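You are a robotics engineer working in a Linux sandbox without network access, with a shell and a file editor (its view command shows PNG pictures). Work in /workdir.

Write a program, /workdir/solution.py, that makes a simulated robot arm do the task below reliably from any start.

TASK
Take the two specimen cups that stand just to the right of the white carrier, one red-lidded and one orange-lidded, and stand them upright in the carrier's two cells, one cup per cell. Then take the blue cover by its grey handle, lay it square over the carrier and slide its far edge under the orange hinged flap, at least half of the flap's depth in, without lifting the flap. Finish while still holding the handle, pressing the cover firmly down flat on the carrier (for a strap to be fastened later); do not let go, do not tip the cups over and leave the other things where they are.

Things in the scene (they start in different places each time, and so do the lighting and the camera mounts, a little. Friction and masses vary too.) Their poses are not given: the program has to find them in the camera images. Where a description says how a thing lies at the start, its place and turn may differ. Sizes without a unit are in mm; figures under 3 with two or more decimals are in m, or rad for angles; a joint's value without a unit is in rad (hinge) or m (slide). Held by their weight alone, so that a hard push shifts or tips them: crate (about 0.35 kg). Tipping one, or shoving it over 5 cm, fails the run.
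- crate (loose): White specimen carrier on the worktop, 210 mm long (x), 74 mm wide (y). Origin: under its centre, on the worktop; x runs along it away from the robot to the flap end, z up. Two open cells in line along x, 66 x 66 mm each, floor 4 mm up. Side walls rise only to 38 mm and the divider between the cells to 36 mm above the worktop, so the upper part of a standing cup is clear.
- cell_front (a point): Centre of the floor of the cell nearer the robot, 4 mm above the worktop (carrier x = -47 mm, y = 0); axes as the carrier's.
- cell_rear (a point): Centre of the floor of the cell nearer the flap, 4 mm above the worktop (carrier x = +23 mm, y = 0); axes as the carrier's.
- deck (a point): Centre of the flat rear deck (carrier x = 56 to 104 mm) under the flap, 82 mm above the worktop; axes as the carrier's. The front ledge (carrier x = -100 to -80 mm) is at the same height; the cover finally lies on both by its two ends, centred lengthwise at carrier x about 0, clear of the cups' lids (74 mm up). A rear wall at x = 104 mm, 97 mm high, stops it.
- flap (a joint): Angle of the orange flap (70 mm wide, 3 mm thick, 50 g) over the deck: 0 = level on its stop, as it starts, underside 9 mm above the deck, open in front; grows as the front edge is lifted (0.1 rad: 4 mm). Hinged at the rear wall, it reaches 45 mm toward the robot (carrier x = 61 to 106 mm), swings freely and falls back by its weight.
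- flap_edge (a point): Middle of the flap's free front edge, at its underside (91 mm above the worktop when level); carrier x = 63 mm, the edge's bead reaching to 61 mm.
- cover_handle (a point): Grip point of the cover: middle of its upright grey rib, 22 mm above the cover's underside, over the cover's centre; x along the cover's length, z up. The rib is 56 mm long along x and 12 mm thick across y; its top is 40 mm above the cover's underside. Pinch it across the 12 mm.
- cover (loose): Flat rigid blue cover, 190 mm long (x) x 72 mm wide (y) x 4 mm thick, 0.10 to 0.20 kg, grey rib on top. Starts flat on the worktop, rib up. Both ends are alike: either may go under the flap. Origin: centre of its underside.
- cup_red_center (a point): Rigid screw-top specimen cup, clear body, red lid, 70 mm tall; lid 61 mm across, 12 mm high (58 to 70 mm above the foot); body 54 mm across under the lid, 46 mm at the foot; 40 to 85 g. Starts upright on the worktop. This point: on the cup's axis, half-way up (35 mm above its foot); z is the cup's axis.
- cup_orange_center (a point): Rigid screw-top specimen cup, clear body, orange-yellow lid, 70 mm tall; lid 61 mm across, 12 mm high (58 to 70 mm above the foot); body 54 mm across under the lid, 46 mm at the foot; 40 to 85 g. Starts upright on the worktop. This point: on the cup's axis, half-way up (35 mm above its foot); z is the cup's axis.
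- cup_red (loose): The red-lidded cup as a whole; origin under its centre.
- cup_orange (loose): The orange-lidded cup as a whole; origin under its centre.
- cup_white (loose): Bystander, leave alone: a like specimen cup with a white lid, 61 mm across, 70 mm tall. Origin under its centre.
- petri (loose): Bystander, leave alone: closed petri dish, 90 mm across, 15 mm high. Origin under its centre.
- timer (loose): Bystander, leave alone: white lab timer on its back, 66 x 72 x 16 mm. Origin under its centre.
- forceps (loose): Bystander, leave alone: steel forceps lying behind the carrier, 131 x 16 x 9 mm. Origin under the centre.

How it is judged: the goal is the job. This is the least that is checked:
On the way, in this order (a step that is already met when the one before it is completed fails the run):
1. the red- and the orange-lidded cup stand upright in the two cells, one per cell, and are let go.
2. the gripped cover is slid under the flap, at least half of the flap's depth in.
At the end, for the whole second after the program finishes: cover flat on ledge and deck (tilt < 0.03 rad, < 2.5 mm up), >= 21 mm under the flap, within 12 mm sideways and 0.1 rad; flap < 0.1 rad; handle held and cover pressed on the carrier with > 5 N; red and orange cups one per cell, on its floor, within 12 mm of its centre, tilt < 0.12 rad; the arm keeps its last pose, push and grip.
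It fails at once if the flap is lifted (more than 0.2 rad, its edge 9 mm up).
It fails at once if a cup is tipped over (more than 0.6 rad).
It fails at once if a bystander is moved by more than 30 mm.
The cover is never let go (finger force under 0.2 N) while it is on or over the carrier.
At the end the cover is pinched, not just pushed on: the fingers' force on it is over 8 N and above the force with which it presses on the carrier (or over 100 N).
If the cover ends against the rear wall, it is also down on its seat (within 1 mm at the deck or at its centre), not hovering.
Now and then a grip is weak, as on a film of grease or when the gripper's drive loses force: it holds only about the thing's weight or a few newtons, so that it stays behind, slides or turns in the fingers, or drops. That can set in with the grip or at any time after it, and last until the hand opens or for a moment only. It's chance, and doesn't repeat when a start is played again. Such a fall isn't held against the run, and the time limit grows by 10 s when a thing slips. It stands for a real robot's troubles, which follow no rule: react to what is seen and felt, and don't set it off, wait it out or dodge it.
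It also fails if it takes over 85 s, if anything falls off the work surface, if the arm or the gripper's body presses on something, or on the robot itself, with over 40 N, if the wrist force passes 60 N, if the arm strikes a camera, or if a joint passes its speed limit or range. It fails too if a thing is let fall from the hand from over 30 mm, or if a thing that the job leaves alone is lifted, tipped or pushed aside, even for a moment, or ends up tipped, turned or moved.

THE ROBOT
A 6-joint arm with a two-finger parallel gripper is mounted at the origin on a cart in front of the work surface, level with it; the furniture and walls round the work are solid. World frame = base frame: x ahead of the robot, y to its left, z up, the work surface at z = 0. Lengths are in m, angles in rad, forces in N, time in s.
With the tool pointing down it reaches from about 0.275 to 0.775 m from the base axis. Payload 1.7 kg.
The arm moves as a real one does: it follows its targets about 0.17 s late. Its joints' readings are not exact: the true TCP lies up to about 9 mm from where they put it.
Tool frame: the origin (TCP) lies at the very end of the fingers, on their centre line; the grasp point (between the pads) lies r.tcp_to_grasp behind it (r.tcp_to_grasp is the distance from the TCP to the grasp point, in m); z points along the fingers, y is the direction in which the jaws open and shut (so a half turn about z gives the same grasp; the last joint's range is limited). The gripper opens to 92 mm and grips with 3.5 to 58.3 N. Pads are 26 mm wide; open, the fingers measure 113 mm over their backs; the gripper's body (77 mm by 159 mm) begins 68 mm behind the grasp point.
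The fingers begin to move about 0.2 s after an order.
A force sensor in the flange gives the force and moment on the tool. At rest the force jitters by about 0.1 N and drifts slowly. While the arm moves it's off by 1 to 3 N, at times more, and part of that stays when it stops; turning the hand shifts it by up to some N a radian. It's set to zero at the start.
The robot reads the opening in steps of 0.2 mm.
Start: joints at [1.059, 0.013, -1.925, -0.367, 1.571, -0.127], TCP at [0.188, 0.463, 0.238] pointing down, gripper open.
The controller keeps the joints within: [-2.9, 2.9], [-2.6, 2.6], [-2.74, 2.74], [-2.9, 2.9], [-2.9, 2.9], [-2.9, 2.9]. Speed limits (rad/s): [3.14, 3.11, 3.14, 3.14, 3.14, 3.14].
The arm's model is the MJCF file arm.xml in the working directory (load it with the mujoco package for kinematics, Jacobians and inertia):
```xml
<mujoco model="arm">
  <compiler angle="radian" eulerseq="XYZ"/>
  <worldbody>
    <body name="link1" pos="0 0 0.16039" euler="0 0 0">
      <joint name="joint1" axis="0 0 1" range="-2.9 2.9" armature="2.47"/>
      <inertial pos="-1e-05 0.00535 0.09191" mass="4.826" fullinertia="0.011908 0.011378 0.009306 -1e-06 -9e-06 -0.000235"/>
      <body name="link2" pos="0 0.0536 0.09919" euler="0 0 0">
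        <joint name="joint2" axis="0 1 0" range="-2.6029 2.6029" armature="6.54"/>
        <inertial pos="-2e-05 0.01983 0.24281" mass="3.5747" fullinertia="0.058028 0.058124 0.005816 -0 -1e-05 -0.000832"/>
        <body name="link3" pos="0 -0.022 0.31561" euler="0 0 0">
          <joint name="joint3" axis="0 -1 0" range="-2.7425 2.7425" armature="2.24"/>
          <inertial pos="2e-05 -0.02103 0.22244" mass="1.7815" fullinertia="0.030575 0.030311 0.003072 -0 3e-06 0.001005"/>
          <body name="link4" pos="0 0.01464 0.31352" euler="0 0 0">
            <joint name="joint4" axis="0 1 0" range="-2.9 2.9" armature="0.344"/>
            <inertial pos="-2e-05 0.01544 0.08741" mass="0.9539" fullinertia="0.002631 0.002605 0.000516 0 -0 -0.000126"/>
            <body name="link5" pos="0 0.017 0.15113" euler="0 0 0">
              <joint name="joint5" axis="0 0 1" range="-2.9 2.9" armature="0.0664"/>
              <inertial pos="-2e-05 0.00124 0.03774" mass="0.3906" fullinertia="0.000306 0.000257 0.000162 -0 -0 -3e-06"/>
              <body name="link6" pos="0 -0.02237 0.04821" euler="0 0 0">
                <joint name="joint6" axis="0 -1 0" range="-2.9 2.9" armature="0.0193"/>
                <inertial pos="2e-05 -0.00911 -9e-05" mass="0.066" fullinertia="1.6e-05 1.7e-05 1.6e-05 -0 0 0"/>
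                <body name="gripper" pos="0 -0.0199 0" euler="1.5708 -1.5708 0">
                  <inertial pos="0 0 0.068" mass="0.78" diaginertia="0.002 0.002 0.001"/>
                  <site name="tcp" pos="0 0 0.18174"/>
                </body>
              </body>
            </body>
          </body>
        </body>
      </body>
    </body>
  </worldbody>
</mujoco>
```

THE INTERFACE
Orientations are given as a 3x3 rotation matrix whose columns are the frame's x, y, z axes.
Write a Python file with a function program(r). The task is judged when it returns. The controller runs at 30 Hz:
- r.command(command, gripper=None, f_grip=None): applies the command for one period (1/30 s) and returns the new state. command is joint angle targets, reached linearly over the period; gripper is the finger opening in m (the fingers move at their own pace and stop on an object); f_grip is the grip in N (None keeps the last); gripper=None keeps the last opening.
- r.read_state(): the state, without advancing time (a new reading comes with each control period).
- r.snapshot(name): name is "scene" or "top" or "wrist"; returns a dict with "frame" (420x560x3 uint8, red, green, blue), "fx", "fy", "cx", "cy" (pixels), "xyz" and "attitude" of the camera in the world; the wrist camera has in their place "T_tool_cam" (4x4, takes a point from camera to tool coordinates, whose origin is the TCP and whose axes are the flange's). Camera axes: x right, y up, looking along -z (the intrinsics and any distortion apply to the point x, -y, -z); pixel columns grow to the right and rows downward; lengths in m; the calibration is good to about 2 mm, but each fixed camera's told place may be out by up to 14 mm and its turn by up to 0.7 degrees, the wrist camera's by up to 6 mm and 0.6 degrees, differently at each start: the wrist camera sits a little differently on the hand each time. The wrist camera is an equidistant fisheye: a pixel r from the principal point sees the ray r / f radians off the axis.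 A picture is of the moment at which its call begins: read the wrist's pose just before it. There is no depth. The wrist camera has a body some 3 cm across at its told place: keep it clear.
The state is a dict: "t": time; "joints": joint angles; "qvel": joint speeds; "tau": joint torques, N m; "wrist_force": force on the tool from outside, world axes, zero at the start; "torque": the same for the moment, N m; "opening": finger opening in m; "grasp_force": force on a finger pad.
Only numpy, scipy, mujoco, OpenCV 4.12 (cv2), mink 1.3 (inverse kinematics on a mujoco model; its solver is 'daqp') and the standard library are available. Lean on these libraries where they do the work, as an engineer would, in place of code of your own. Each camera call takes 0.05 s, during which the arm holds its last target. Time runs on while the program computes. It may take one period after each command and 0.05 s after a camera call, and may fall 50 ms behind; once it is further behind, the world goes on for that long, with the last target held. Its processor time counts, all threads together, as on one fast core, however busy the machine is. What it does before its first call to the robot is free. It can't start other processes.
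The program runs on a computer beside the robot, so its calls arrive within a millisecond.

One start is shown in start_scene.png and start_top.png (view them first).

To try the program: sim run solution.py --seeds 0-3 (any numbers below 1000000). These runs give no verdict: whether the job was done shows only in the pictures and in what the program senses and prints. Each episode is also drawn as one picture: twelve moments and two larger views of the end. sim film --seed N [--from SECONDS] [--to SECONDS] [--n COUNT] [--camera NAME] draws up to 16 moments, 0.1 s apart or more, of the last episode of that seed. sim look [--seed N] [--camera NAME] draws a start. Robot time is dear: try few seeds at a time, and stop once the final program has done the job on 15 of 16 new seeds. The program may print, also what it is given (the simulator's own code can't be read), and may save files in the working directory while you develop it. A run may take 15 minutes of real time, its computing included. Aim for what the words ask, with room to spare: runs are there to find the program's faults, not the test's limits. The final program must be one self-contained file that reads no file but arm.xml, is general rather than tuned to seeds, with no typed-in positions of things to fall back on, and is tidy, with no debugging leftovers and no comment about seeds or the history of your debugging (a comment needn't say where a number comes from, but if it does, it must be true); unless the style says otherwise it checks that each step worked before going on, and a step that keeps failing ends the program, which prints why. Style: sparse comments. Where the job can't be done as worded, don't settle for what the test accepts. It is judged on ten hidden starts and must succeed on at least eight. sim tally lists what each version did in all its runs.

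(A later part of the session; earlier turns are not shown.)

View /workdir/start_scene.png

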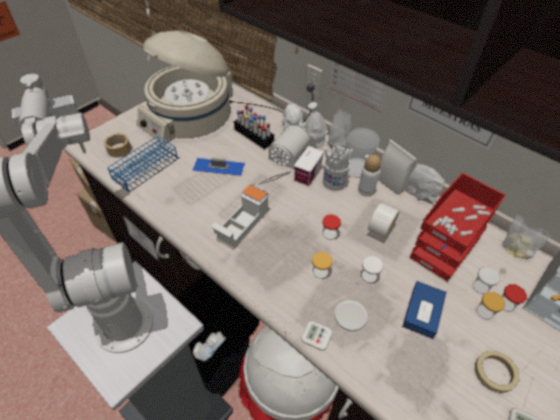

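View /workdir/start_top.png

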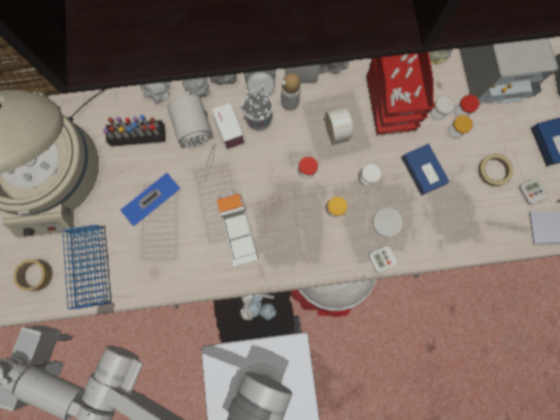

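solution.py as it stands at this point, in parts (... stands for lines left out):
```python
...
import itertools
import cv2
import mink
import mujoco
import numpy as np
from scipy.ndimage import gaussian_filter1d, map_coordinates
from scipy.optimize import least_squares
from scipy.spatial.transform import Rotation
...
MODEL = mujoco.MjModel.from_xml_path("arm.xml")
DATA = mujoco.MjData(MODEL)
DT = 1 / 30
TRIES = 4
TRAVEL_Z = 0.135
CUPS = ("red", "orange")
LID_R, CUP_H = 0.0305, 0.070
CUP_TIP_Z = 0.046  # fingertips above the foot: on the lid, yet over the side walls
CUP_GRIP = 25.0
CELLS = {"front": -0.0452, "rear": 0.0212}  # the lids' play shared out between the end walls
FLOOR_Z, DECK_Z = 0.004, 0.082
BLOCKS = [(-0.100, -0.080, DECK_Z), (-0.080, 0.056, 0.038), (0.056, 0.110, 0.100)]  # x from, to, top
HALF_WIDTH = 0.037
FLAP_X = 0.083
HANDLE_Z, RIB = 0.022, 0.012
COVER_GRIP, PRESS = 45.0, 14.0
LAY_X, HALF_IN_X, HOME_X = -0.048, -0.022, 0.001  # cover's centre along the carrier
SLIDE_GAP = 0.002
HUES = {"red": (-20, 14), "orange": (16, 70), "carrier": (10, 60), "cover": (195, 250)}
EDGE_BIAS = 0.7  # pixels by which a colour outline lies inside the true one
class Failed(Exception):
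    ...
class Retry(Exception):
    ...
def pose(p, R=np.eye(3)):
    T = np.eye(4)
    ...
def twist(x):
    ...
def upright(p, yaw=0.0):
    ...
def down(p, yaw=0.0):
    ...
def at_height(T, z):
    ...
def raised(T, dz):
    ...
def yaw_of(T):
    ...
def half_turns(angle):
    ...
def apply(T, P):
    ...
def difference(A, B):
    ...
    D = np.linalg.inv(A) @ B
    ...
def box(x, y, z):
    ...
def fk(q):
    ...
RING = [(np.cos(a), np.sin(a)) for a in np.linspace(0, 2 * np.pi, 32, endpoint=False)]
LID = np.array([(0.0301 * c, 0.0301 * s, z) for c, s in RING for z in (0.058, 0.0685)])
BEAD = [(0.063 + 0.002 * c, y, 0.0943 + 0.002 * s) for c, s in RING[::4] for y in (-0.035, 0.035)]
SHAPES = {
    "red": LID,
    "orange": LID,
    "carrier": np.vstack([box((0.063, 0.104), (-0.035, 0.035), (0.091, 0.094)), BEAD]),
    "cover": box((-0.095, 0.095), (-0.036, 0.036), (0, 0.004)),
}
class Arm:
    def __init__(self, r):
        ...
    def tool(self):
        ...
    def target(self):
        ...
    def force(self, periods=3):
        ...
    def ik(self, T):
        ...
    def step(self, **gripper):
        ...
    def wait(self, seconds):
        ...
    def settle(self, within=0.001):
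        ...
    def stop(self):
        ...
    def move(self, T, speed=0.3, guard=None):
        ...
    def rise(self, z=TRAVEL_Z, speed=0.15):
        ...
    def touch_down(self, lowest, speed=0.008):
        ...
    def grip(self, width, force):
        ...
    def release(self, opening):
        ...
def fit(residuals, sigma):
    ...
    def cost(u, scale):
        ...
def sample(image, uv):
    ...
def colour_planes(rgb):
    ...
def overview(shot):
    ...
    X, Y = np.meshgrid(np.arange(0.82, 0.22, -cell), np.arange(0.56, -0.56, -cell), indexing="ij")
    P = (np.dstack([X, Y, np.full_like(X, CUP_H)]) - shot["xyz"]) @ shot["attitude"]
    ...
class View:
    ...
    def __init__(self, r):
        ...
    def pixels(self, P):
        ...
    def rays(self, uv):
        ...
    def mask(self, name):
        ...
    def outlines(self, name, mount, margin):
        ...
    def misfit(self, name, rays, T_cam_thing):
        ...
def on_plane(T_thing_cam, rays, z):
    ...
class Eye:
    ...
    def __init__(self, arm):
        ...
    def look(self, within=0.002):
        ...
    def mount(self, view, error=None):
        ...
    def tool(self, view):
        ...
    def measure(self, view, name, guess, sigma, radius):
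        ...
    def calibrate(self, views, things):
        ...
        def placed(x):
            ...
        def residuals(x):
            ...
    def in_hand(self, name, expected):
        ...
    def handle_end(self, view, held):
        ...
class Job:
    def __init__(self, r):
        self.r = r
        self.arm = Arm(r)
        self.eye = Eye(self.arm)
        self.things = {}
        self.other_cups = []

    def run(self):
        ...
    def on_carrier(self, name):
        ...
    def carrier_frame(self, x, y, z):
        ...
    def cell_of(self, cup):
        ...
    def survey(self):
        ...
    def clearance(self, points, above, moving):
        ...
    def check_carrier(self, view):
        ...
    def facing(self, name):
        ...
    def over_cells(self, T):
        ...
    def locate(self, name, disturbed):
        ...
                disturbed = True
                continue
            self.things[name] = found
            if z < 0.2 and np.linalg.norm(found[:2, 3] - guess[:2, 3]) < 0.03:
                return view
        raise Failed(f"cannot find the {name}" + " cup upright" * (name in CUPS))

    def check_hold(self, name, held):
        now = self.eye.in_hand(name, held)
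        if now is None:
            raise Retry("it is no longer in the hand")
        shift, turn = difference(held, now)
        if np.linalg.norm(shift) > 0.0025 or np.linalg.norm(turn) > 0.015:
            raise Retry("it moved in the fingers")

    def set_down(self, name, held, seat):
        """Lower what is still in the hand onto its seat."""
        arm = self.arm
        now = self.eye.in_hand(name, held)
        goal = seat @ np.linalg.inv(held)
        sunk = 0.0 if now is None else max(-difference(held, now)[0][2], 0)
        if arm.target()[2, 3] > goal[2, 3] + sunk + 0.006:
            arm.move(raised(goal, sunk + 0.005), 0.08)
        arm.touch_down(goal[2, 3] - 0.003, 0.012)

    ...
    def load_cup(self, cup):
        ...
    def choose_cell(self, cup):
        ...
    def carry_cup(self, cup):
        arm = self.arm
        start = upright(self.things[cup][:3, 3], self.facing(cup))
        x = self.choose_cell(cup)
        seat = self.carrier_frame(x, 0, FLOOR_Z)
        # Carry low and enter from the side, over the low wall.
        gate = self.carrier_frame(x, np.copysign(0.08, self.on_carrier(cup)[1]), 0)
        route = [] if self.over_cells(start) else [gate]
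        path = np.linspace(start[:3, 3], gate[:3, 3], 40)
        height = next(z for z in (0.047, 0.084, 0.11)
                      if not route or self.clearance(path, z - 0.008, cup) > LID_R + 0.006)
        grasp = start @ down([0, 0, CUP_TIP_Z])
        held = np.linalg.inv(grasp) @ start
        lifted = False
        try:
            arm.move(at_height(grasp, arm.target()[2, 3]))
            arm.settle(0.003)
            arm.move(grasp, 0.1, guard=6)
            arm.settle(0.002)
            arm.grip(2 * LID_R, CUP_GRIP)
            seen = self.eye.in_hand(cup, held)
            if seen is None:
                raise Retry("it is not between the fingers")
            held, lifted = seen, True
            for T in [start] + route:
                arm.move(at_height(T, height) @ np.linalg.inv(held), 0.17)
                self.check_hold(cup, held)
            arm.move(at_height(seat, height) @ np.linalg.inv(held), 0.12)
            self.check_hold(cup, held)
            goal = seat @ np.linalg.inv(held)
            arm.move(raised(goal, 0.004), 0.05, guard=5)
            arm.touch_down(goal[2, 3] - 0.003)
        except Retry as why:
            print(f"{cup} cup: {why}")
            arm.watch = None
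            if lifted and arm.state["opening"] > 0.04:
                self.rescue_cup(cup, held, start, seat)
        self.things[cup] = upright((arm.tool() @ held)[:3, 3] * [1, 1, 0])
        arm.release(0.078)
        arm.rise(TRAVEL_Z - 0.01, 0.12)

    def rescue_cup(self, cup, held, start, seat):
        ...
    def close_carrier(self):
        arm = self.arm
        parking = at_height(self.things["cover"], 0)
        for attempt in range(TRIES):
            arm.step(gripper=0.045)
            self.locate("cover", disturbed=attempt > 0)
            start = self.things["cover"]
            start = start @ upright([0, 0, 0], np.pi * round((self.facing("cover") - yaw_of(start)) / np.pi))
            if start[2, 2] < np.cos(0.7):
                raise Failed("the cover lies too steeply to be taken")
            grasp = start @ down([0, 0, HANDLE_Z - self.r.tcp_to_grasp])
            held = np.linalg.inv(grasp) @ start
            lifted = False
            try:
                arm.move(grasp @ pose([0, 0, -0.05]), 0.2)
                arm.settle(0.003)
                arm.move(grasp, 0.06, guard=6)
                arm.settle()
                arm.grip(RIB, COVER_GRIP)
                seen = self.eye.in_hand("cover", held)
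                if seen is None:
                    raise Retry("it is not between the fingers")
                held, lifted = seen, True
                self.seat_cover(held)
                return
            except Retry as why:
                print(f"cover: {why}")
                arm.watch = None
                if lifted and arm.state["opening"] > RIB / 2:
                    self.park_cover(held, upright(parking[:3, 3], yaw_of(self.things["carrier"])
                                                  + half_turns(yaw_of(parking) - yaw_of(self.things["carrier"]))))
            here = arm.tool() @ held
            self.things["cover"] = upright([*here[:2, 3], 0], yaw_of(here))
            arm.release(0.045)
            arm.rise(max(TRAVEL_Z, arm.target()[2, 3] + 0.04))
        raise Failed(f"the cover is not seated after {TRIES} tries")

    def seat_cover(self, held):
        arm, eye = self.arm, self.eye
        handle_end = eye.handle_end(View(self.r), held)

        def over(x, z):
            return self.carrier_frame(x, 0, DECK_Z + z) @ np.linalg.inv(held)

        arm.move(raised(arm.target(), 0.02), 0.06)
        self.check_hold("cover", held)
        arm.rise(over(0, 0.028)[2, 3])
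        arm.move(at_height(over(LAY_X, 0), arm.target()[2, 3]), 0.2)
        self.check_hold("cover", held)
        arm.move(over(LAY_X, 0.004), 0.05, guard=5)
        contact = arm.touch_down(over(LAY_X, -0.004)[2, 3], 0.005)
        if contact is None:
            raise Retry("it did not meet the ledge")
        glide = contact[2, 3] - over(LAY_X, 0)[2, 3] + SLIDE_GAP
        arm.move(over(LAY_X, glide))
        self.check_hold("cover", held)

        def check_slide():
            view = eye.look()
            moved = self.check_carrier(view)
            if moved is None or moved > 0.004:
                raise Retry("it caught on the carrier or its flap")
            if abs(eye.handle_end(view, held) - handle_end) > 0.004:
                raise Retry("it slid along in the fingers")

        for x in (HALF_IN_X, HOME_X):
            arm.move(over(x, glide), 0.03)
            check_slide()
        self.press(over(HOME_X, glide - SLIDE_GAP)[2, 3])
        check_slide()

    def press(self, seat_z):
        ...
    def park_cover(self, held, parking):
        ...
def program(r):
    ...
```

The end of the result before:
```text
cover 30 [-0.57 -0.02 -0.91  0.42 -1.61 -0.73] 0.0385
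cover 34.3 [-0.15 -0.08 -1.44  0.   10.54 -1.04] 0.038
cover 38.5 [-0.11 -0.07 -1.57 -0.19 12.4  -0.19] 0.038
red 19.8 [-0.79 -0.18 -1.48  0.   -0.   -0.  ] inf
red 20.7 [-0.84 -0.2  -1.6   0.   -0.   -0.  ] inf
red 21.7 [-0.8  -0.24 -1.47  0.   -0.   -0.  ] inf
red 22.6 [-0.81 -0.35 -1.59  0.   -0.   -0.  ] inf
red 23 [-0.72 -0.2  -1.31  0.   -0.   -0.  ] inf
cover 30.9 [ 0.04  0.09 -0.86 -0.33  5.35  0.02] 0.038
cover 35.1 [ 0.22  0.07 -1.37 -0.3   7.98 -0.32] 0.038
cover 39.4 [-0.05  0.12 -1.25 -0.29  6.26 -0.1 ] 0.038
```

```bash
cd /workdir; python3 - <<'E'
s=open('solution.py').read()
s=s.replace("""    def check_hold(self, name, held):
        now = self.eye.in_hand(name, held)
        if now is None:
            raise Retry("it is no longer in the hand")
        shift, turn = difference(held, now)
""","""    def take(self, name, held, width, force):
        self.arm.grip(width, force)
        self.taken = self.eye.in_hand(name, held)
        if self.taken is None:
            raise Retry("it is not between the fingers")

    def check_hold(self, name):
        now = self.eye.in_hand(name, self.taken)
        if now is None:
            raise Retry("it is no longer in the hand")
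        shift, turn = difference(self.taken, now)
""")
s=s.replace("""        now = self.eye.in_hand(name, held)
        goal = seat @ np.linalg.inv(held)
        sunk = 0.0 if now is None else max(-difference(held, now)[0][2], 0)
""","""        now = self.eye.in_hand(name, self.taken)
        goal = seat @ np.linalg.inv(held)
        sunk = 0.0 if now is None else max(-difference(self.taken, now)[0][2], 0)
""")
s=s.replace("""            arm.grip(2 * LID_R, CUP_GRIP)
            seen = self.eye.in_hand(cup, held)
            if seen is None:
                raise Retry("it is not between the fingers")
            held, lifted = seen, True
""","""            self.take(cup, held, 2 * LID_R, CUP_GRIP)
            held, lifted = self.taken, True
""")
s=s.replace("""                arm.grip(RIB, COVER_GRIP)
                seen = self.eye.in_hand("cover", held)
                if seen is None:
                    raise Retry("it is not between the fingers")
                held, lifted = seen, True
""","""                self.take("cover", held, RIB, COVER_GRIP)
                lifted = True
""")
s=s.replace("check_hold(cup, held)","check_hold(cup)").replace('check_hold("cover", held)','check_hold("cover")')
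s=s.replace("""        self.other_cups = []
""","""        self.other_cups = []
        self.taken = None  # the held thing's pose in the hand, as seen when it was gripped
""")
s=s.replace("""            start = self.things["cover"]
""","""            start = self.things["cover"]
            if start[2, 2] > np.cos(0.04):
                start = upright(start[:3, 3], yaw_of(start))
""")
open('solution.py','w').write(s)
E
cat solution.py devtail.py > dev.py; sim run dev.py --seeds 2-4
```

```text
seed 2: ran (43.32 s, 0.18 s of it while the program computed)
  peaks (forces smoothed over 0.04 s; joint_speed as a share of its limit): {'wrist_N': 13.68, 'joint_speed': 0.69}
  printed:
    7.3 survey [ 4.17 -0.11 -0.59  3.08  3.16  3.43] [-0.15  7.93 -3.93  0.67  0.2  -0.92] {'carrier': ([0.556, -0.03], -0.21), 'red': ([0.619, -0.161], -0.01), 'orange': ([0.482, -0.277], 0.0), 'cover': ([0.43, 0.185], -0.27)}[[0.8, 0.14], [0.78, -0.0], [0.77, 0.56], [0.76, -0.35], [0.56, -0.45], [0.47, 0.16], [0.44, -0.4], [0.35, 0.19]]
    8.3 locate red [  87.73 -114.86   -0.07] z -0.1
    10.3 in_hand red [-0.32  0.19 -0.69  0.   -0.    0.  ]
    11.2 in_hand red [-0.02 -0.01 -0.05  0.   -0.    0.  ]
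    12.1 in_hand red [-0.01  0.11  0.03  0.   -0.    0.  ]
    13.0 in_hand red [ 0.12  0.11  0.3   0.   -0.    0.  ]
    15.0 touch_down 1.74 above lowest
    16.5 locate red [21.51  0.04  4.05] z 4.1
    16.5 check_carrier 0.2
    17.9 locate orange [ -12.27 -253.36    0.11] z 0.1
    19.9 in_hand orange [-0.41  0.27 -0.87  0.   -0.   -0.  ]
    20.8 in_hand orange [ 0.01  0.01 -0.01  0.   -0.   -0.  ]
    22.2 in_hand orange [ 0.05  0.03  0.09  0.   -0.   -0.  ]
    23.1 in_hand orange [ 0.   -0.03 -0.06  0.   -0.   -0.  ]
    25.0 touch_down 2.71 above lowest
    26.6 locate orange [-44.64   0.11   4.8 ] z 4.8
    26.6 check_carrier 0.27
    27.8 locate cover [-167.59  185.28    0.47] z 0.5
    30.2 in_hand cover [-0.54  0.33 -0.76 -0.23 -2.09 -2.01]
    30.2 handle_end 38.0
    30.9 in_hand cover [ 0.03 -0.01  0.01 -0.35  0.69  0.17]
    32.9 in_hand cover [-0.03 -0.01  0.09 -0.36  0.75  0.22]
    34.8 touch_down 4.47 above lowest
    35.5 in_hand cover [ 0.   -0.    0.08 -0.51  0.45  0.05]
    36.6 check_carrier 0.18
    36.6 handle_end 38.0
    37.6 check_carrier 0.24
    37.6 handle_end 38.0
    40.1 press tool-seat 0.03 target-seat -2.86 F [-6.58 -0.49 12.3 ] grip 45.0
    40.9 check_carrier 0.27
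    40.9 handle_end 38.0
    Done: both cups are in and the cover is pressed down under the flap.
    after 1 s F [-6.79 -0.32 12.56] grip 45.0
    d/r_1799214317718.pkl
seed 3: ran (49.32 s, 0.2 s of it while the program computed)
  peaks (forces smoothed over 0.04 s; joint_speed as a share of its limit): {'wrist_N': 12.9, 'joint_speed': 0.68}
  printed:
    7.5 survey [-0.75  0.17  2.61  4.98 -2.44 -1.08] [ 0.02  6.94 -4.24  1.25 -1.12  0.16] {'red': ([0.629, -0.203], 0.01), 'carrier': ([0.491, -0.111], 0.04), 'cover': ([0.472, 0.236], 0.35), 'orange': ([0.456, -0.219], -0.02)}[[0.81, 0.13], [0.78, -0.0], [0.78, -0.35], [0.77, 0.55], [0.57, -0.46], [0.43, -0.4]]
    8.7 locate red [134.79 -97.23   0.79] z 0.8
    10.7 in_hand red [-0.48 -0.03 -1.26  0.   -0.   -0.  ]
    11.7 in_hand red [-0.03  0.02  0.02  0.   -0.   -0.  ]
    12.7 in_hand red [-0.15 -0.06 -0.3  -0.   -0.   -0.  ]
    13.7 in_hand red [ 0.    0.03  0.07  0.   -0.   -0.  ]
    16.2 touch_down 2.95 above lowest
    17.7 locate red [22.16  0.02  5.16] z 5.2
    17.7 check_carrier 0.19
    18.6 locate orange [ -37.76 -105.84    0.75] z 0.7
    20.6 in_hand orange [-0.35 -0.02 -1.15  0.   -0.    0.  ]
    orange cup: the grip went slack
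    21.0 in_hand orange [ -0.24  -0.03 -10.19   0.    -0.     0.  ]
    22.6 touch_down None above lowest
    24.2 locate orange [ -37.63 -105.61    1.59] z 1.6
    24.2 check_carrier 0.33
    26.2 in_hand orange [-0.73 -0.05 -1.96  0.   -0.    0.  ]
    27.1 in_hand orange [-0.07 -0.02 -0.23  0.   -0.    0.  ]
    27.7 in_hand orange [-0.07 -0.08 -0.21  0.   -0.    0.  ]
    28.6 in_hand orange [-0.02  0.04 -0.04  0.   -0.   -0.  ]
    30.5 touch_down 2.94 above lowest
    32.1 locate orange [-44.18   0.08   5.63] z 5.6
    32.1 check_carrier 0.28
    33.6 locate cover [ -4.32 347.95   0.57] z 0.6
    36.0 in_hand cover [-0.26  0.03 -0.67 -0.15  3.7  -0.74]
    36.0 handle_end 38.5
    36.7 in_hand cover [ 0.02 -0.   -0.09 -0.05 -0.04  0.31]
    39.2 in_hand cover [ 0.02  0.06 -0.04 -0.41 -2.89 -0.55]
    41.0 touch_down 4.48 above lowest
    41.7 in_hand cover [-0.02  0.07 -0.01 -0.83 -2.27 -0.48]
    42.7 check_carrier 0.24
    42.7 handle_end 38.5
    43.7 check_carrier 0.24
    43.7 handle_end 38.5
    46.1 press tool-seat 0.07 target-seat -2.50 F [-3.87 -0.59 10.69] grip 45.0
    46.9 check_carrier 0.26
    46.9 handle_end 38.5
    Done: both cups are in and the cover is pressed down under the flap.
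    after 1 s F [-4.1  -0.58 10.97] grip 45.0
    d/r_1799214332085.pkl
seed 4: ran (44.83 s, 0.13 s of it while the program computed)
  peaks (forces smoothed over 0.04 s; joint_speed as a share of its limit): {'wrist_N': 13.18, 'joint_speed': 0.68}
  printed:
    6.9 survey [-1.25  0.53 -3.13  3.59 -1.02 -2.66] [-0.01  6.73 -3.29 -0.78  2.46  1.03] {'orange': ([0.571, -0.259], 0.0), 'carrier': ([0.49, 0.113], -0.21), 'red': ([0.52, -0.18], 0.0), 'cover': ([0.471, 0.315], 0.09)}[[0.78, -0.0], [0.78, 0.56], [0.77, -0.35], [0.64, -0.44]]
    8.4 locate red [  99.55 -279.78   -0.23] z -0.2
    10.4 in_hand red [-0.21  0.02 -0.65  0.    0.   -0.  ]
    11.3 in_hand red [-0.04 -0.   -0.1   0.   -0.   -0.  ]
    13.1 in_hand red [-0.12 -0.08 -0.28 -0.    0.   -0.  ]
    14.0 in_hand red [-0.06 -0.05 -0.17 -0.    0.   -0.  ]
    15.9 touch_down 2.37 above lowest
    17.5 locate red [-45.36   0.13   2.73] z 2.7
    17.5 check_carrier 0.26
    19.3 locate orange [ 168.33 -347.7    -0.15] z -0.2
    21.4 in_hand orange [-0.36  0.08 -0.71  0.   -0.   -0.  ]
    22.3 in_hand orange [-0.   -0.02 -0.11  0.   -0.   -0.  ]
    24.3 in_hand orange [-0.04 -0.14 -0.16 -0.    0.   -0.  ]
    25.3 in_hand orange [ 0.09 -0.05  0.23  0.   -0.   -0.  ]
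    27.2 touch_down 2.48 above lowest
    28.7 locate orange [20.95 -0.08  3.04] z 3.0
    28.7 check_carrier 0.16
    29.8 locate cover [-59.88 194.2    0.32] z 0.3
    32.2 in_hand cover [-0.22  0.02 -1.14 -0.2   0.84  1.48]
    32.2 handle_end 38.0
    32.9 in_hand cover [ 0.03 -0.03  0.03 -0.45  0.34  0.21]
    34.8 in_hand cover [ 0.08 -0.03 -0.15  0.35 -4.05  0.21]
    36.6 touch_down 4.13 above lowest
    37.2 in_hand cover [ 0.03 -0.03 -0.08 -0.33 -2.39  0.13]
    38.3 check_carrier 0.22
    38.3 handle_end 38.0
    39.3 check_carrier 0.22
    39.3 handle_end 38.0
    41.6 press tool-seat 0.07 target-seat -2.43 F [-3.06  3.95 11.95] grip 45.0
    42.4 check_carrier 0.2
    42.4 handle_end 38.0
    Done: both cups are in and the cover is pressed down under the flap.
    after 1 s F [-2.86  4.13 11.79] grip 45.0
    d/r_1799214319931.pkl
seed 2 drawn, picture: /workdir/pics/film_10_2.png
seed 3 drawn, picture: /workdir/pics/film_10_3.png
seed 4 drawn, picture: /workdir/pics/film_10_4.png
3 run
```

View /workdir/pics/film_10_3.png

```bash
cd /workdir; cat > tr.py <<'E'
import pickle,numpy as np,sys
np.set_printoptions(precision=1,suppress=True)
from solution import *
L=pickle.load(open(sys.argv[1],'rb')); a,b=map(float,sys.argv[2:4]); off=L['job']['off']; C=np.linalg.inv(L['job']['things']['carrier'])
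for q,k,s in L['steps'][::int(sys.argv[4]) if len(sys.argv)>4 else 1]:
    if a<s['t']<b: print('%.2f'%s['t'],k,s['wrist_force'],'%.1f %.1f'%(s['grasp_force'],s['opening']*1e3),(C@fk(q+off))[:3,3]*1e3,(C@fk(s['joints']+off))[:3,3]*1e3)
E
python3 tr.py d/r_1799214332085.pkl 20.3 21.2; python3 tr.py d/r_1799214332085.pkl 40.5 48 3
```

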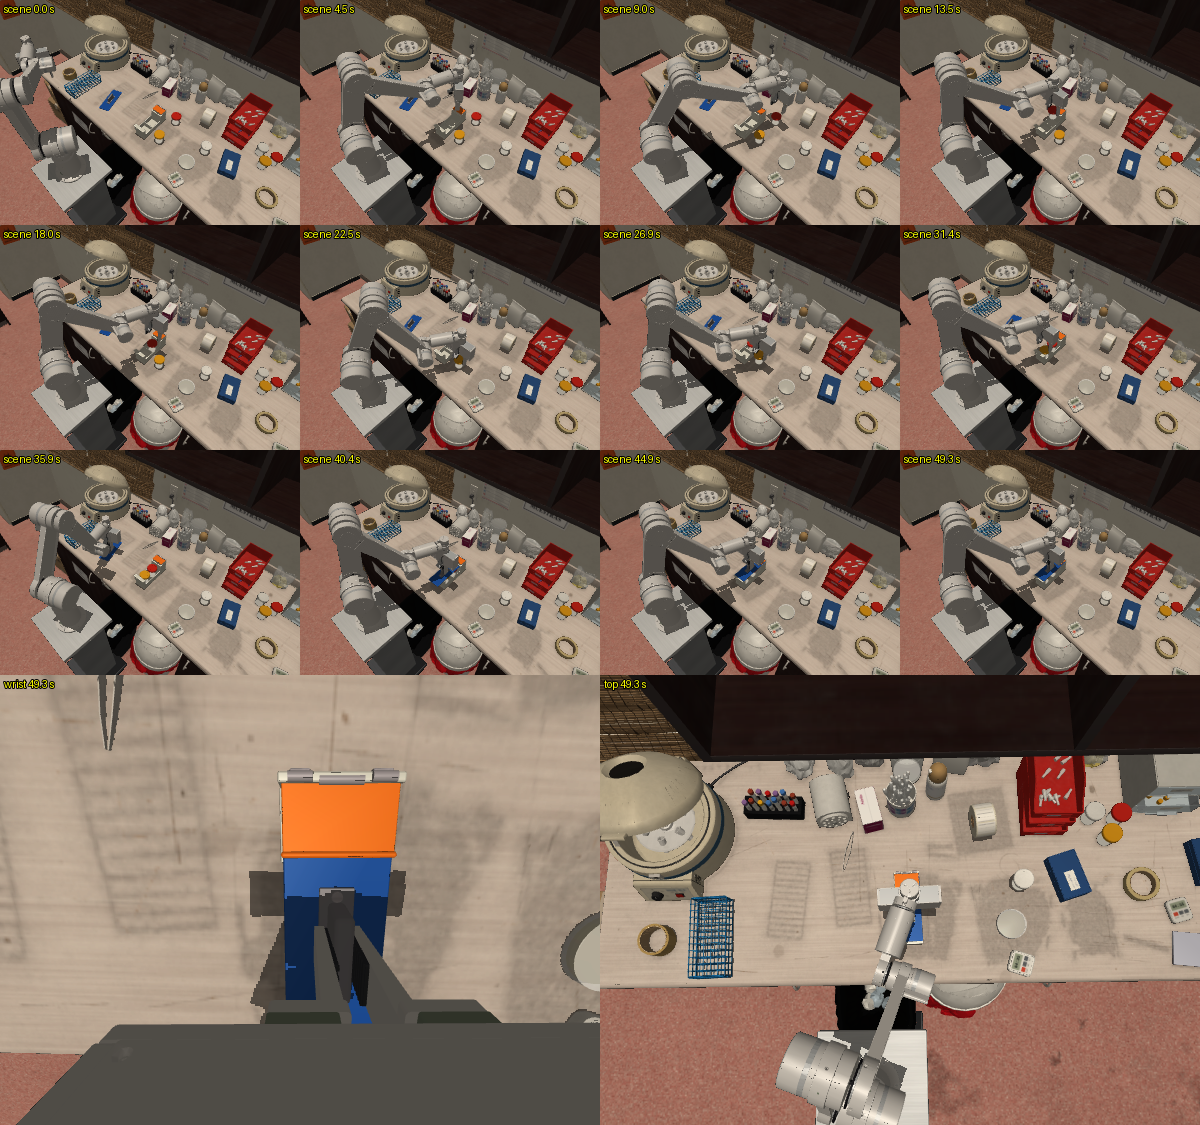

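```text
20.32 {} [-0.8 -1.7 -0.8] 0.0 82.0 [ -37.8 -105.8   46.7] [ -37.6 -106.1   47.6]
20.35 {} [-1.2 -1.5 -0.8] 0.0 78.9 [ -37.8 -105.8   46.7] [ -37.6 -106.1   47.5]
20.38 {} [-0.7 -1.7 -1. ] 0.0 72.8 [ -37.8 -105.8   46.7] [ -37.6 -106.1   47.4]
20.42 {} [-0.6 -1.7 -1.1] 0.0 65.6 [ -37.8 -105.8   46.7] [ -37.7 -106.1   47.2]
20.45 {} [-1.2 -1.9  0.8] 25.0 61.0 [ -37.8 -105.8   46.7] [ -37.7 -106.1   47.2]
20.48 {} [-1.  -1.4  0.4] 25.0 60.7 [ -37.8 -105.8   46.7] [ -37.6 -106.1   47.2]
20.52 {} [-1.1 -1.2  1.1] 25.0 60.7 [ -37.8 -105.8   46.7] [ -37.6 -106.1   47.2]
20.55 {} [-1.1 -1.1  1.4] 25.0 60.7 [ -37.8 -105.8   46.7] [ -37.6 -106.1   47.2]
20.63 {} [-0.5 -1.8 -0.3] 25.0 60.7 [ -37.7 -105.8   48.2] [ -37.6 -106.1   47.2]
20.67 {} [-0.5 -1.6 -0.8] 8.2 61.2 [ -37.7 -105.8   52.3] [ -37.7 -106.1   47.1]
20.70 {} [-0.4 -1.5 -0.7] 5.4 61.2 [ -37.7 -105.8   58.6] [ -37.7 -106.1   47.1]
20.73 {} [-0.7 -2.1 -0.6] 4.9 61.2 [ -37.7 -105.8   58.6] [ -37.9 -105.9   47. ]
20.77 {} [-1.  -2.1 -3. ] 4.7 61.2 [ -37.7 -105.8   58.6] [ -38.7 -105.4   47.2]
20.80 {} [ 0.  -1.8 -2.9] 4.7 61.2 [ -37.7 -105.8   58.6] [ -39.4 -104.9   48.2]
20.83 {} [ 0.3 -1.8 -2.1] 4.7 61.2 [ -37.7 -105.8   58.6] [ -39.5 -104.8   50.2]
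20.87 {} [ 0.9 -1.2 -0.7] 4.7 61.2 [ -37.7 -105.8   58.6] [ -39.2 -105.    52.6]
20.90 {} [ 0.8 -1.9 -0.9] 4.7 61.2 [ -37.7 -105.8   58.6] [ -38.8 -105.3   54.7]
20.93 {} [ 1.2 -1.6 -0.3] 4.7 61.2 [ -37.7 -105.8   58.6] [ -38.5 -105.5   56.2]
20.97 {} [ 0.8 -1.3 -1.3] 4.7 61.2 [ -37.7 -105.8   58.6] [ -38.4 -105.6   57.1]
21.00 {} [ 0.6 -1.3 -1.3] 4.7 61.2 [ -37.7 -105.8   58.6] [ -38.4 -105.6   57.5]
21.03 {} [ 0.8 -1.4 -1.3] 4.7 61.2 [ -37.7 -105.8   58.6] [ -38.4 -105.6   57.6]
21.12 {} [ 0.4 -1.6 -1.5] 4.7 61.2 [ -37.7 -105.8   58.6] [ -38.4 -105.6   57.6]
21.15 {} [ 0.4 -1.6 -1.5] 4.7 61.2 [ -37.7 -105.8   58.6] [ -38.3 -105.6   57.7]
21.18 {} [ 0.3 -1.4 -1.7] 4.7 61.2 [ -37.7 -105.8   58.6] [ -38.3 -105.7   57.7]
40.53 {} [ 0.  -2.4 -2.3] 45.0 11.9 [-48.    0.   94.5] [-48.    0.   95.4]
40.63 {} [-0.1 -2.1 -2.2] 45.0 11.9 [-48.   0.  94.] [-48.   -0.   94.8]
40.73 {} [-0.2 -2.2 -2.4] 45.0 11.9 [-48.    0.   93.5] [-48.    0.   94.3]
40.83 {} [-0.4 -1.6 -1.9] 45.0 11.9 [-48.   0.  93.] [-48.    0.   93.8]
40.93 {} [-0.4 -1.5 -2. ] 45.0 11.9 [-48.    0.   92.5] [-48.    0.   93.3]
41.03 {} [-0.9 -1.6  1.2] 45.0 11.9 [-48.   0.  92.] [-47.8  -0.1  93. ]
41.13 {} [-1.7 -1.3  3.5] 45.0 11.9 [-48.    0.   93.5] [-47.6  -0.2  93. ]
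41.23 {} [-1.6 -1.3  3.5] 45.0 11.9 [-48.    0.   94.5] [-47.6  -0.2  93. ]
41.33 {} [ 1.9 -2.1  4.9] 45.0 11.9 [-48.   0.  95.] [-47.8  -0.1  92.9]
41.43 {} [ 1.3 -2.3  0.6] 45.0 11.9 [-48.   0.  95.] [-48.5   0.2  92.9]
41.53 {} [-0.1 -1.5 -2.6] 45.0 11.9 [-48.   0.  95.] [-49.    0.5  93. ]
41.63 {} [-0.1 -1.3 -2.4] 45.0 11.9 [-48.   0.  95.] [-49.    0.5  93.3]
41.78 {} [-0.  -1.8 -2.5] 45.0 11.9 [-47.6   0.   95. ] [-48.8   0.4  93.9]
41.88 {} [-0.3 -2.1 -2.4] 45.0 11.9 [-45.9   0.   95. ] [-48.7   0.3  94.1]
41.98 {} [-0.2 -2.  -2.4] 45.0 11.9 [-42.8   0.   95. ] [-47.1  -0.4  95.5]
42.08 {} [ 0.3 -2.7 -3.3] 45.0 11.9 [-38.7   0.   95. ] [-44.1  -1.8  97.3]
42.18 {} [-0.5 -2.3 -3. ] 45.0 11.9 [-34.2   0.   95. ] [-40.8  -2.2  96.8]
42.28 {} [-0.7 -1.5 -2.9] 45.0 11.9 [-29.9   0.   95. ] [-36.9  -1.5  95.7]
42.38 {} [ 0.2 -1.1 -2.8] 45.0 11.9 [-26.1   0.   95. ] [-32.5  -0.9  95.2]
42.48 {} [ 0.2 -1.5 -2.9] 45.0 11.9 [-23.4   0.   95. ] [-28.3  -0.5  95.1]
42.58 {} [ 0.8 -1.2 -2.3] 45.0 11.9 [-22.1   0.   95. ] [-25.1  -0.2  95. ]
42.68 {} [-0.3 -1.1 -2.4] 45.0 11.9 [-22.   0.  95.] [-23.1  -0.1  95. ]
42.83 {} [-0.1 -1.5 -2.7] 45.0 11.9 [-21.6   0.   95. ] [-22.3   0.   94.9]
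42.93 {} [-0.5 -1.5 -2.6] 45.0 11.9 [-19.6   0.   95. ] [-22.   0.  95.]
43.03 {} [-0.5 -2.2 -3. ] 45.0 11.9 [-16.3   0.   95. ] [-20.7   0.   95.1]
43.13 {} [ 0.2 -2.  -2.5] 45.0 11.9 [-12.   0.  95.] [-17.9   0.   95.1]
43.23 {} [ 0.2 -1.9 -1.5] 45.0 11.9 [-7.5  0.  95. ] [-14.1  -0.   95.1]
43.33 {} [-0.6 -2.1 -2.5] 45.0 11.9 [-3.5  0.  95. ] [-9.9 -0.  95. ]
43.43 {} [ 0.1 -2.3 -2.8] 45.0 11.9 [-0.5  0.  95. ] [-5.7 -0.  95. ]
43.53 {} [ 0.1 -1.  -2.8] 45.0 11.9 [ 0.9  0.  95. ] [-2.3 -0.  94.9]
43.63 {} [ 0.  -2.4 -2.7] 45.0 11.9 [ 1.  0. 95.] [-0.2 -0.  94.9]
43.78 {} [-0.5 -2.1 -3.1] 45.0 11.9 [ 1.  0. 95.] [ 0.7  0.1 94.9]
43.88 {} [-0.7 -1.6 -3.2] 45.0 11.9 [ 1.  0. 95.] [ 0.8  0.  94.9]
43.98 {} [-0.7 -1.6 -2.7] 45.0 11.9 [ 1.   0.  94.8] [ 0.9  0.  95. ]
44.08 {} [-0.5 -2.  -2.8] 45.0 11.9 [ 1.   0.  94.4] [ 1.  0. 95.]
44.18 {} [-0.3 -1.7 -3.1] 45.0 11.9 [ 1.  0. 94.] [ 0.8  0.1 94.5]
44.28 {} [ 0.  -1.6 -2.9] 45.0 11.9 [ 1.   0.  93.6] [ 0.6  0.2 93.8]
44.38 {} [ 0.2 -1.6 -2.5] 45.0 11.9 [ 1.   0.  93.2] [ 0.7  0.1 93.5]
44.48 {} [-0.1 -2.  -2.7] 45.0 11.9 [ 1.   0.  92.8] [ 1.1 -0.  93.4]
44.58 {} [-0.6 -1.5 -2.8] 45.0 11.9 [ 1.   0.  92.4] [ 1.3 -0.1 93.3]
44.68 {} [-0.5 -1.6 -1.7] 45.0 11.9 [ 1.  0. 92.] [ 1.5 -0.2 93.1]
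44.78 {} [-0.6 -1.   1. ] 45.0 11.9 [ 1.   0.  91.6] [ 1.8 -0.3 93.1]
44.88 {} [-2.3 -1.3  3.7] 45.0 11.9 [ 1.   0.  91.3] [ 2.1 -0.4 93.1]
44.98 {} [-2.7 -1.   6.2] 45.0 11.9 [ 1.   0.  91.1] [ 2.3 -0.5 93.1]
45.08 {} [-3.1 -1.   7.4] 45.0 11.9 [ 1.  0. 91.] [ 2.5 -0.6 93.1]
45.18 {} [-3.2 -1.1  8. ] 45.0 11.9 [ 1.   0.  90.9] [ 2.6 -0.6 93.1]
45.28 {} [-3.4 -0.8  8.4] 45.0 11.9 [ 1.   0.  90.8] [ 2.7 -0.7 93. ]
45.38 {} [-3.4 -0.8  9.1] 45.0 11.9 [ 1.   0.  90.7] [ 2.8 -0.7 93. ]
45.48 {} [-3.6 -0.6  9.6] 45.0 11.9 [ 1.   0.  90.6] [ 2.8 -0.7 93. ]
45.58 {} [-3.7 -0.7  9.6] 45.0 11.9 [ 1.   0.  90.6] [ 2.9 -0.7 93.1]
45.68 {} [-3.5 -0.7  9.9] 45.0 11.9 [ 1.   0.  90.6] [ 2.9 -0.8 93. ]
45.78 {} [-3.6 -0.4 10.1] 45.0 11.9 [ 1.   0.  90.5] [ 2.9 -0.8 93.1]
45.88 {} [-3.7 -0.5 10.6] 45.0 11.9 [ 1.   0.  90.5] [ 3.  -0.8 93.1]
45.98 {} [-3.4 -0.3 10.4] 45.0 11.9 [ 1.   0.  90.5] [ 3.  -0.8 93. ]
46.08 {} [-3.9 -0.6 10.7] 45.0 11.9 [ 1.   0.  90.5] [ 3.  -0.8 93.1]
46.18 {} [-4.2 -0.1 10.7] 45.0 11.9 [ 1.   0.  90.5] [ 3.  -0.8 93. ]
46.28 {} [-4.1 -0.3 10.8] 45.0 11.9 [ 1.   0.  90.5] [ 3.  -0.8 93. ]
46.38 {} [-4.2 -0.2 10.8] 45.0 11.9 [ 1.   0.  90.5] [ 3.  -0.8 93.1]
46.48 {} [-4.1 -0.3 10.7] 45.0 11.9 [ 1.   0.  90.5] [ 3.  -0.8 93.1]
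46.58 {} [-4.2 -0.7 11. ] 45.0 11.9 [ 1.   0.  90.5] [ 3.  -0.8 93.1]
46.68 {} [-4.1 -0.4 10.9] 45.0 11.9 [ 1.   0.  90.5] [ 3.  -0.8 93. ]
46.78 {} [-4.1 -0.3 11. ] 45.0 11.9 [ 1.   0.  90.5] [ 3.  -0.8 93. ]
46.88 {} [-4.3 -0.4 11. ] 45.0 11.9 [ 1.   0.  90.5] [ 3.  -0.8 93. ]
47.08 {} [-4.  -0.5 11.3] 45.0 11.9 [ 1.   0.  90.5] [ 3.  -0.8 93.1]
47.18 {} [-4.  -0.6 11. ] 45.0 11.9 [ 1.   0.  90.5] [ 3.  -0.8 93. ]
47.28 {} [-4.3 -0.4 11. ] 45.0 11.9 [ 1.   0.  90.5] [ 3.  -0.8 93.1]
47.38 {} [-4.1 -0.4 11. ] 45.0 11.9 [ 1.   0.  90.5] [ 3.  -0.8 93.1]
47.48 {} [-4.1 -0.4 11. ] 45.0 11.9 [ 1.   0.  90.5] [ 3.  -0.8 93.1]
47.58 {} [-4.3 -0.  10.9] 45.0 11.9 [ 1.   0.  90.5] [ 3.  -0.8 93.1]
47.68 {} [-4.1 -0.5 11. ] 45.0 11.9 [ 1.   0.  90.5] [ 3.  -0.8 93. ]
47.78 {} [-4.1 -0.5 11. ] 45.0 11.9 [ 1.   0.  90.5] [ 3.  -0.8 93.1]
47.88 {} [-4.2 -0.2 10.7] 45.0 11.9 [ 1.   0.  90.5] [ 3.  -0.8 93. ]
47.98 {} [-4.1 -0.3 10.7] 45.0 11.9 [ 1.   0.  90.5] [ 3.  -0.8 93. ]
```

```bash
cd /workdir; python3 - <<'E'
s=open('solution.py').read()
s=s.replace("""        arm.move(over(LAY_X, glide))
        self.check_hold("cover")
""","""        # The joints stick after a contact: free them before coming near the flap.
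        arm.move(over(LAY_X - 0.004, glide + 0.004))
        arm.settle()
        arm.move(over(LAY_X + 0.004, glide), 0.015)
        arm.settle(0.0005)
        self.check_hold("cover")
""")
open('solution.py','w').write(s)
E
cat solution.py devtail.py > dev.py; sim run dev.py --seeds 5-10 > d/log1.txt; grep -v -e "in_hand.*\[ *-\?0\.[0-9]* *-\?0\.[0-9]* *-\?0\." -e handle_end -e "check_carrier 0\." -e drawn d/log1.txt | cut -c1-150
```

```text
seed 5: ran (44.96 s, 0.23 s of it while the program computed)
  peaks (forces smoothed over 0.04 s; joint_speed as a share of its limit): {'wrist_N': 12.17, 'joint_speed': 0.69}
  printed:
    7.3 survey [-3.63 -0.89 -1.66  0.15  0.76  3.13] [ 0.04  7.38 -3.98 -0.69 -0.26 -1.53] {'carrier': ([0.538, -0.036], -0.11), 'red': ([0.58, -0.141
    8.5 locate red [  52.98 -100.11   -0.28] z -0.3
    15.0 touch_down 2.58 above lowest
    16.5 locate red [20.77  0.12  3.62] z 3.6
    17.8 locate orange [ -76.4 -247.8   -0.2] z -0.2
    24.9 touch_down 2.75 above lowest
    26.4 locate orange [-45.4    0.05   4.39] z 4.4
    28.2 locate cover [ -0.28 194.2    0.44] z 0.4
    35.5 touch_down 4.22 above lowest
    41.8 press tool-seat 0.15 target-seat -2.22 F [-0.88 -0.95 12.52] grip 45.0
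    Done: both cups are in and the cover is pressed down under the flap.
    after 1 s F [-0.87 -0.77 12.46] grip 45.0
    d/r_1799214447594.pkl
seed 6: ran (44.75 s, 0.15 s of it while the program computed)
  peaks (forces smoothed over 0.04 s; joint_speed as a share of its limit): {'wrist_N': 12.95, 'joint_speed': 0.68}
  printed:
    7.3 survey [ 0.51 -1.89  5.2   2.09 -3.64 -3.79] [-0.09  6.94 -4.87 -1.59  2.03  0.95] {'carrier': ([0.607, 0.04], -0.06), 'red': ([0.678, -0.135]
    8.6 locate red [  81.75 -170.45   -0.4 ] z -0.4
    15.2 touch_down 2.93 above lowest
    16.7 locate red [20.77 -0.16  3.35] z 3.4
    18.2 locate orange [-177.22 -261.68   -0.11] z -0.1
    25.9 touch_down None above lowest
    27.5 locate orange [-45.24  -0.11   4.24] z 4.2
    28.6 locate cover [-158.73  149.36    0.23] z 0.2
    35.6 touch_down 4.28 above lowest
    41.5 press tool-seat -0.00 target-seat -2.85 F [-3.41 -3.76 11.74] grip 45.0
    Done: both cups are in and the cover is pressed down under the flap.
    after 1 s F [-3.76 -3.79 12.17] grip 45.0
    d/r_1799214448043.pkl
seed 7: ran (44.3 s, 0.23 s of it while the program computed)
  peaks (forces smoothed over 0.04 s; joint_speed as a share of its limit): {'wrist_N': 13.56, 'joint_speed': 0.68}
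  printed:
    7.4 survey [-0.51  2.46  0.97  7.84  1.71 -2.4 ] [-0.03  9.66 -2.38  0.06  2.21  1.54] {'orange': ([0.586, -0.17], 0.01), 'carrier': ([0.492, -0.0
    8.6 locate orange [ 110.18 -112.69    0.45] z 0.4
    16.0 touch_down 3.45 above lowest
    17.6 locate orange [21.71  0.    4.49] z 4.5
    18.5 locate red [   6.6  -125.26    0.18] z 0.2
    25.0 touch_down 3.06 above lowest
    26.6 locate red [-44.53   0.14   4.83] z 4.8
    27.8 locate cover [-24.67 228.74   0.68] z 0.7
    30.2 in_hand cover [-0.16  0.14 -1.12 -0.84  3.23  1.99]
    34.8 touch_down 4.76 above lowest
    41.1 press tool-seat 0.03 target-seat -2.61 F [-4.24 -2.19 12.67] grip 45.0
    Done: both cups are in and the cover is pressed down under the flap.
    after 1 s F [-4.91 -2.27 13.16] grip 45.0
    d/r_1799214447243.pkl
seed 8: ran (44.94 s, 0.14 s of it while the program computed)
  peaks (forces smoothed over 0.04 s; joint_speed as a share of its limit): {'wrist_N': 13.33, 'joint_speed': 0.68}
  printed:
    7.2 survey [1.33 2.88 1.45 3.64 3.51 4.6 ] [-0.03  8.67 -2.73  1.15  1.65 -1.1 ] {'red': ([0.632, -0.165], -0.03), 'carrier': ([0.501, 0.052], 0.1
    8.5 locate red [  99.17 -233.08   -0.13] z -0.1
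    15.6 touch_down 2.54 above lowest
    17.1 locate red [21.6   0.03  4.19] z 4.2
    18.6 locate orange [-136.14 -285.79   -0.01] z -0.0
    26.0 touch_down 2.58 above lowest
    27.6 locate orange [-44.53   0.21   4.99] z 5.0
    28.9 locate cover [  1.86 196.37   0.34] z 0.3
    35.8 touch_down 4.42 above lowest
    41.7 press tool-seat -0.03 target-seat -2.55 F [-6.21  5.15 11.5 ] grip 45.0
    Done: both cups are in and the cover is pressed down under the flap.
    after 1 s F [-6.02  5.18 11.25] grip 45.0
    d/r_1799214446568.pkl
seed 9: ran (47.55 s, 0.08 s of it while the program computed)
  peaks (forces smoothed over 0.04 s; joint_speed as a share of its limit): {'wrist_N': 12.94, 'joint_speed': 0.68}
  printed:
    7.5 survey [ 0.31 -1.51  1.98 -2.28  2.52 -0.36] [-0.03  9.67 -2.54  0.38  0.21  0.27] {'carrier': ([0.574, 0.002], 0.14), 'red': ([0.628, -0.328]
    9.1 locate red [  18.85 -333.88   -0.76] z -0.8
    17.1 touch_down None above lowest
    18.6 locate red [20.96 -0.11  2.77] z 2.8
    20.6 locate orange [-293.18 -338.47   -0.52] z -0.5
    orange cup: the grip went slack
    26.9 in_hand orange [ 0.45  0.16 -6.2   0.   -0.   -0.  ]
    28.3 touch_down 9.25 above lowest
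    29.8 locate orange [-44.27  -0.27   3.41] z 3.4
    31.1 locate cover [ 36.57 222.48  -0.01] z -0.0
    33.5 in_hand cover [-0.53  0.07 -1.18 -1.18 -2.88 -1.64]
    38.2 touch_down 4.14 above lowest
    44.4 press tool-seat -0.03 target-seat -2.98 F [-5.12 -2.13 10.52] grip 45.0
    Done: both cups are in and the cover is pressed down under the flap.
    after 1 s F [-5.46 -1.77 10.87] grip 45.0
    d/r_1799214529227.pkl
seed 10: ran (46.48 s, 0.12 s of it while the program computed)
  peaks (forces smoothed over 0.04 s; joint_speed as a share of its limit): {'wrist_N': 13.18, 'joint_speed': 0.68}
  printed:
    7.1 survey [ 3.37  3.91 -2.54  2.44 -3.91 -1.69] [ 0.    8.09 -4.3  -1.29  1.88  0.93] {'orange': ([0.621, -0.324], 0.0), 'carrier': ([0.502, 0.05
    8.8 locate orange [ 194.33 -354.84    0.42] z 0.4
    10.9 in_hand orange [-0.68 -0.14 -1.33  0.   -0.    0.  ]
    16.8 touch_down 2.88 above lowest
    18.3 locate orange [22.21  0.53  4.75] z 4.8
    19.9 locate red [ -20.77 -365.79    0.28] z 0.3
    22.0 in_hand red [-0.84 -0.19 -1.05 -0.   -0.   -0.  ]
    27.7 touch_down 2.58 above lowest
    29.3 locate red [-44.23   0.56   4.51] z 4.5
    30.4 locate cover [-59.8  191.76   0.5 ] z 0.5
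    37.2 touch_down 4.37 above lowest
    43.3 press tool-seat 0.08 target-seat -2.63 F [-1.99  0.96 12.32] grip 45.0
    Done: both cups are in and the cover is pressed down under the flap.
    after 1 s F [-2.15  0.74 12.32] grip 45.0
    d/r_1799214520953.pkl
6 run
```

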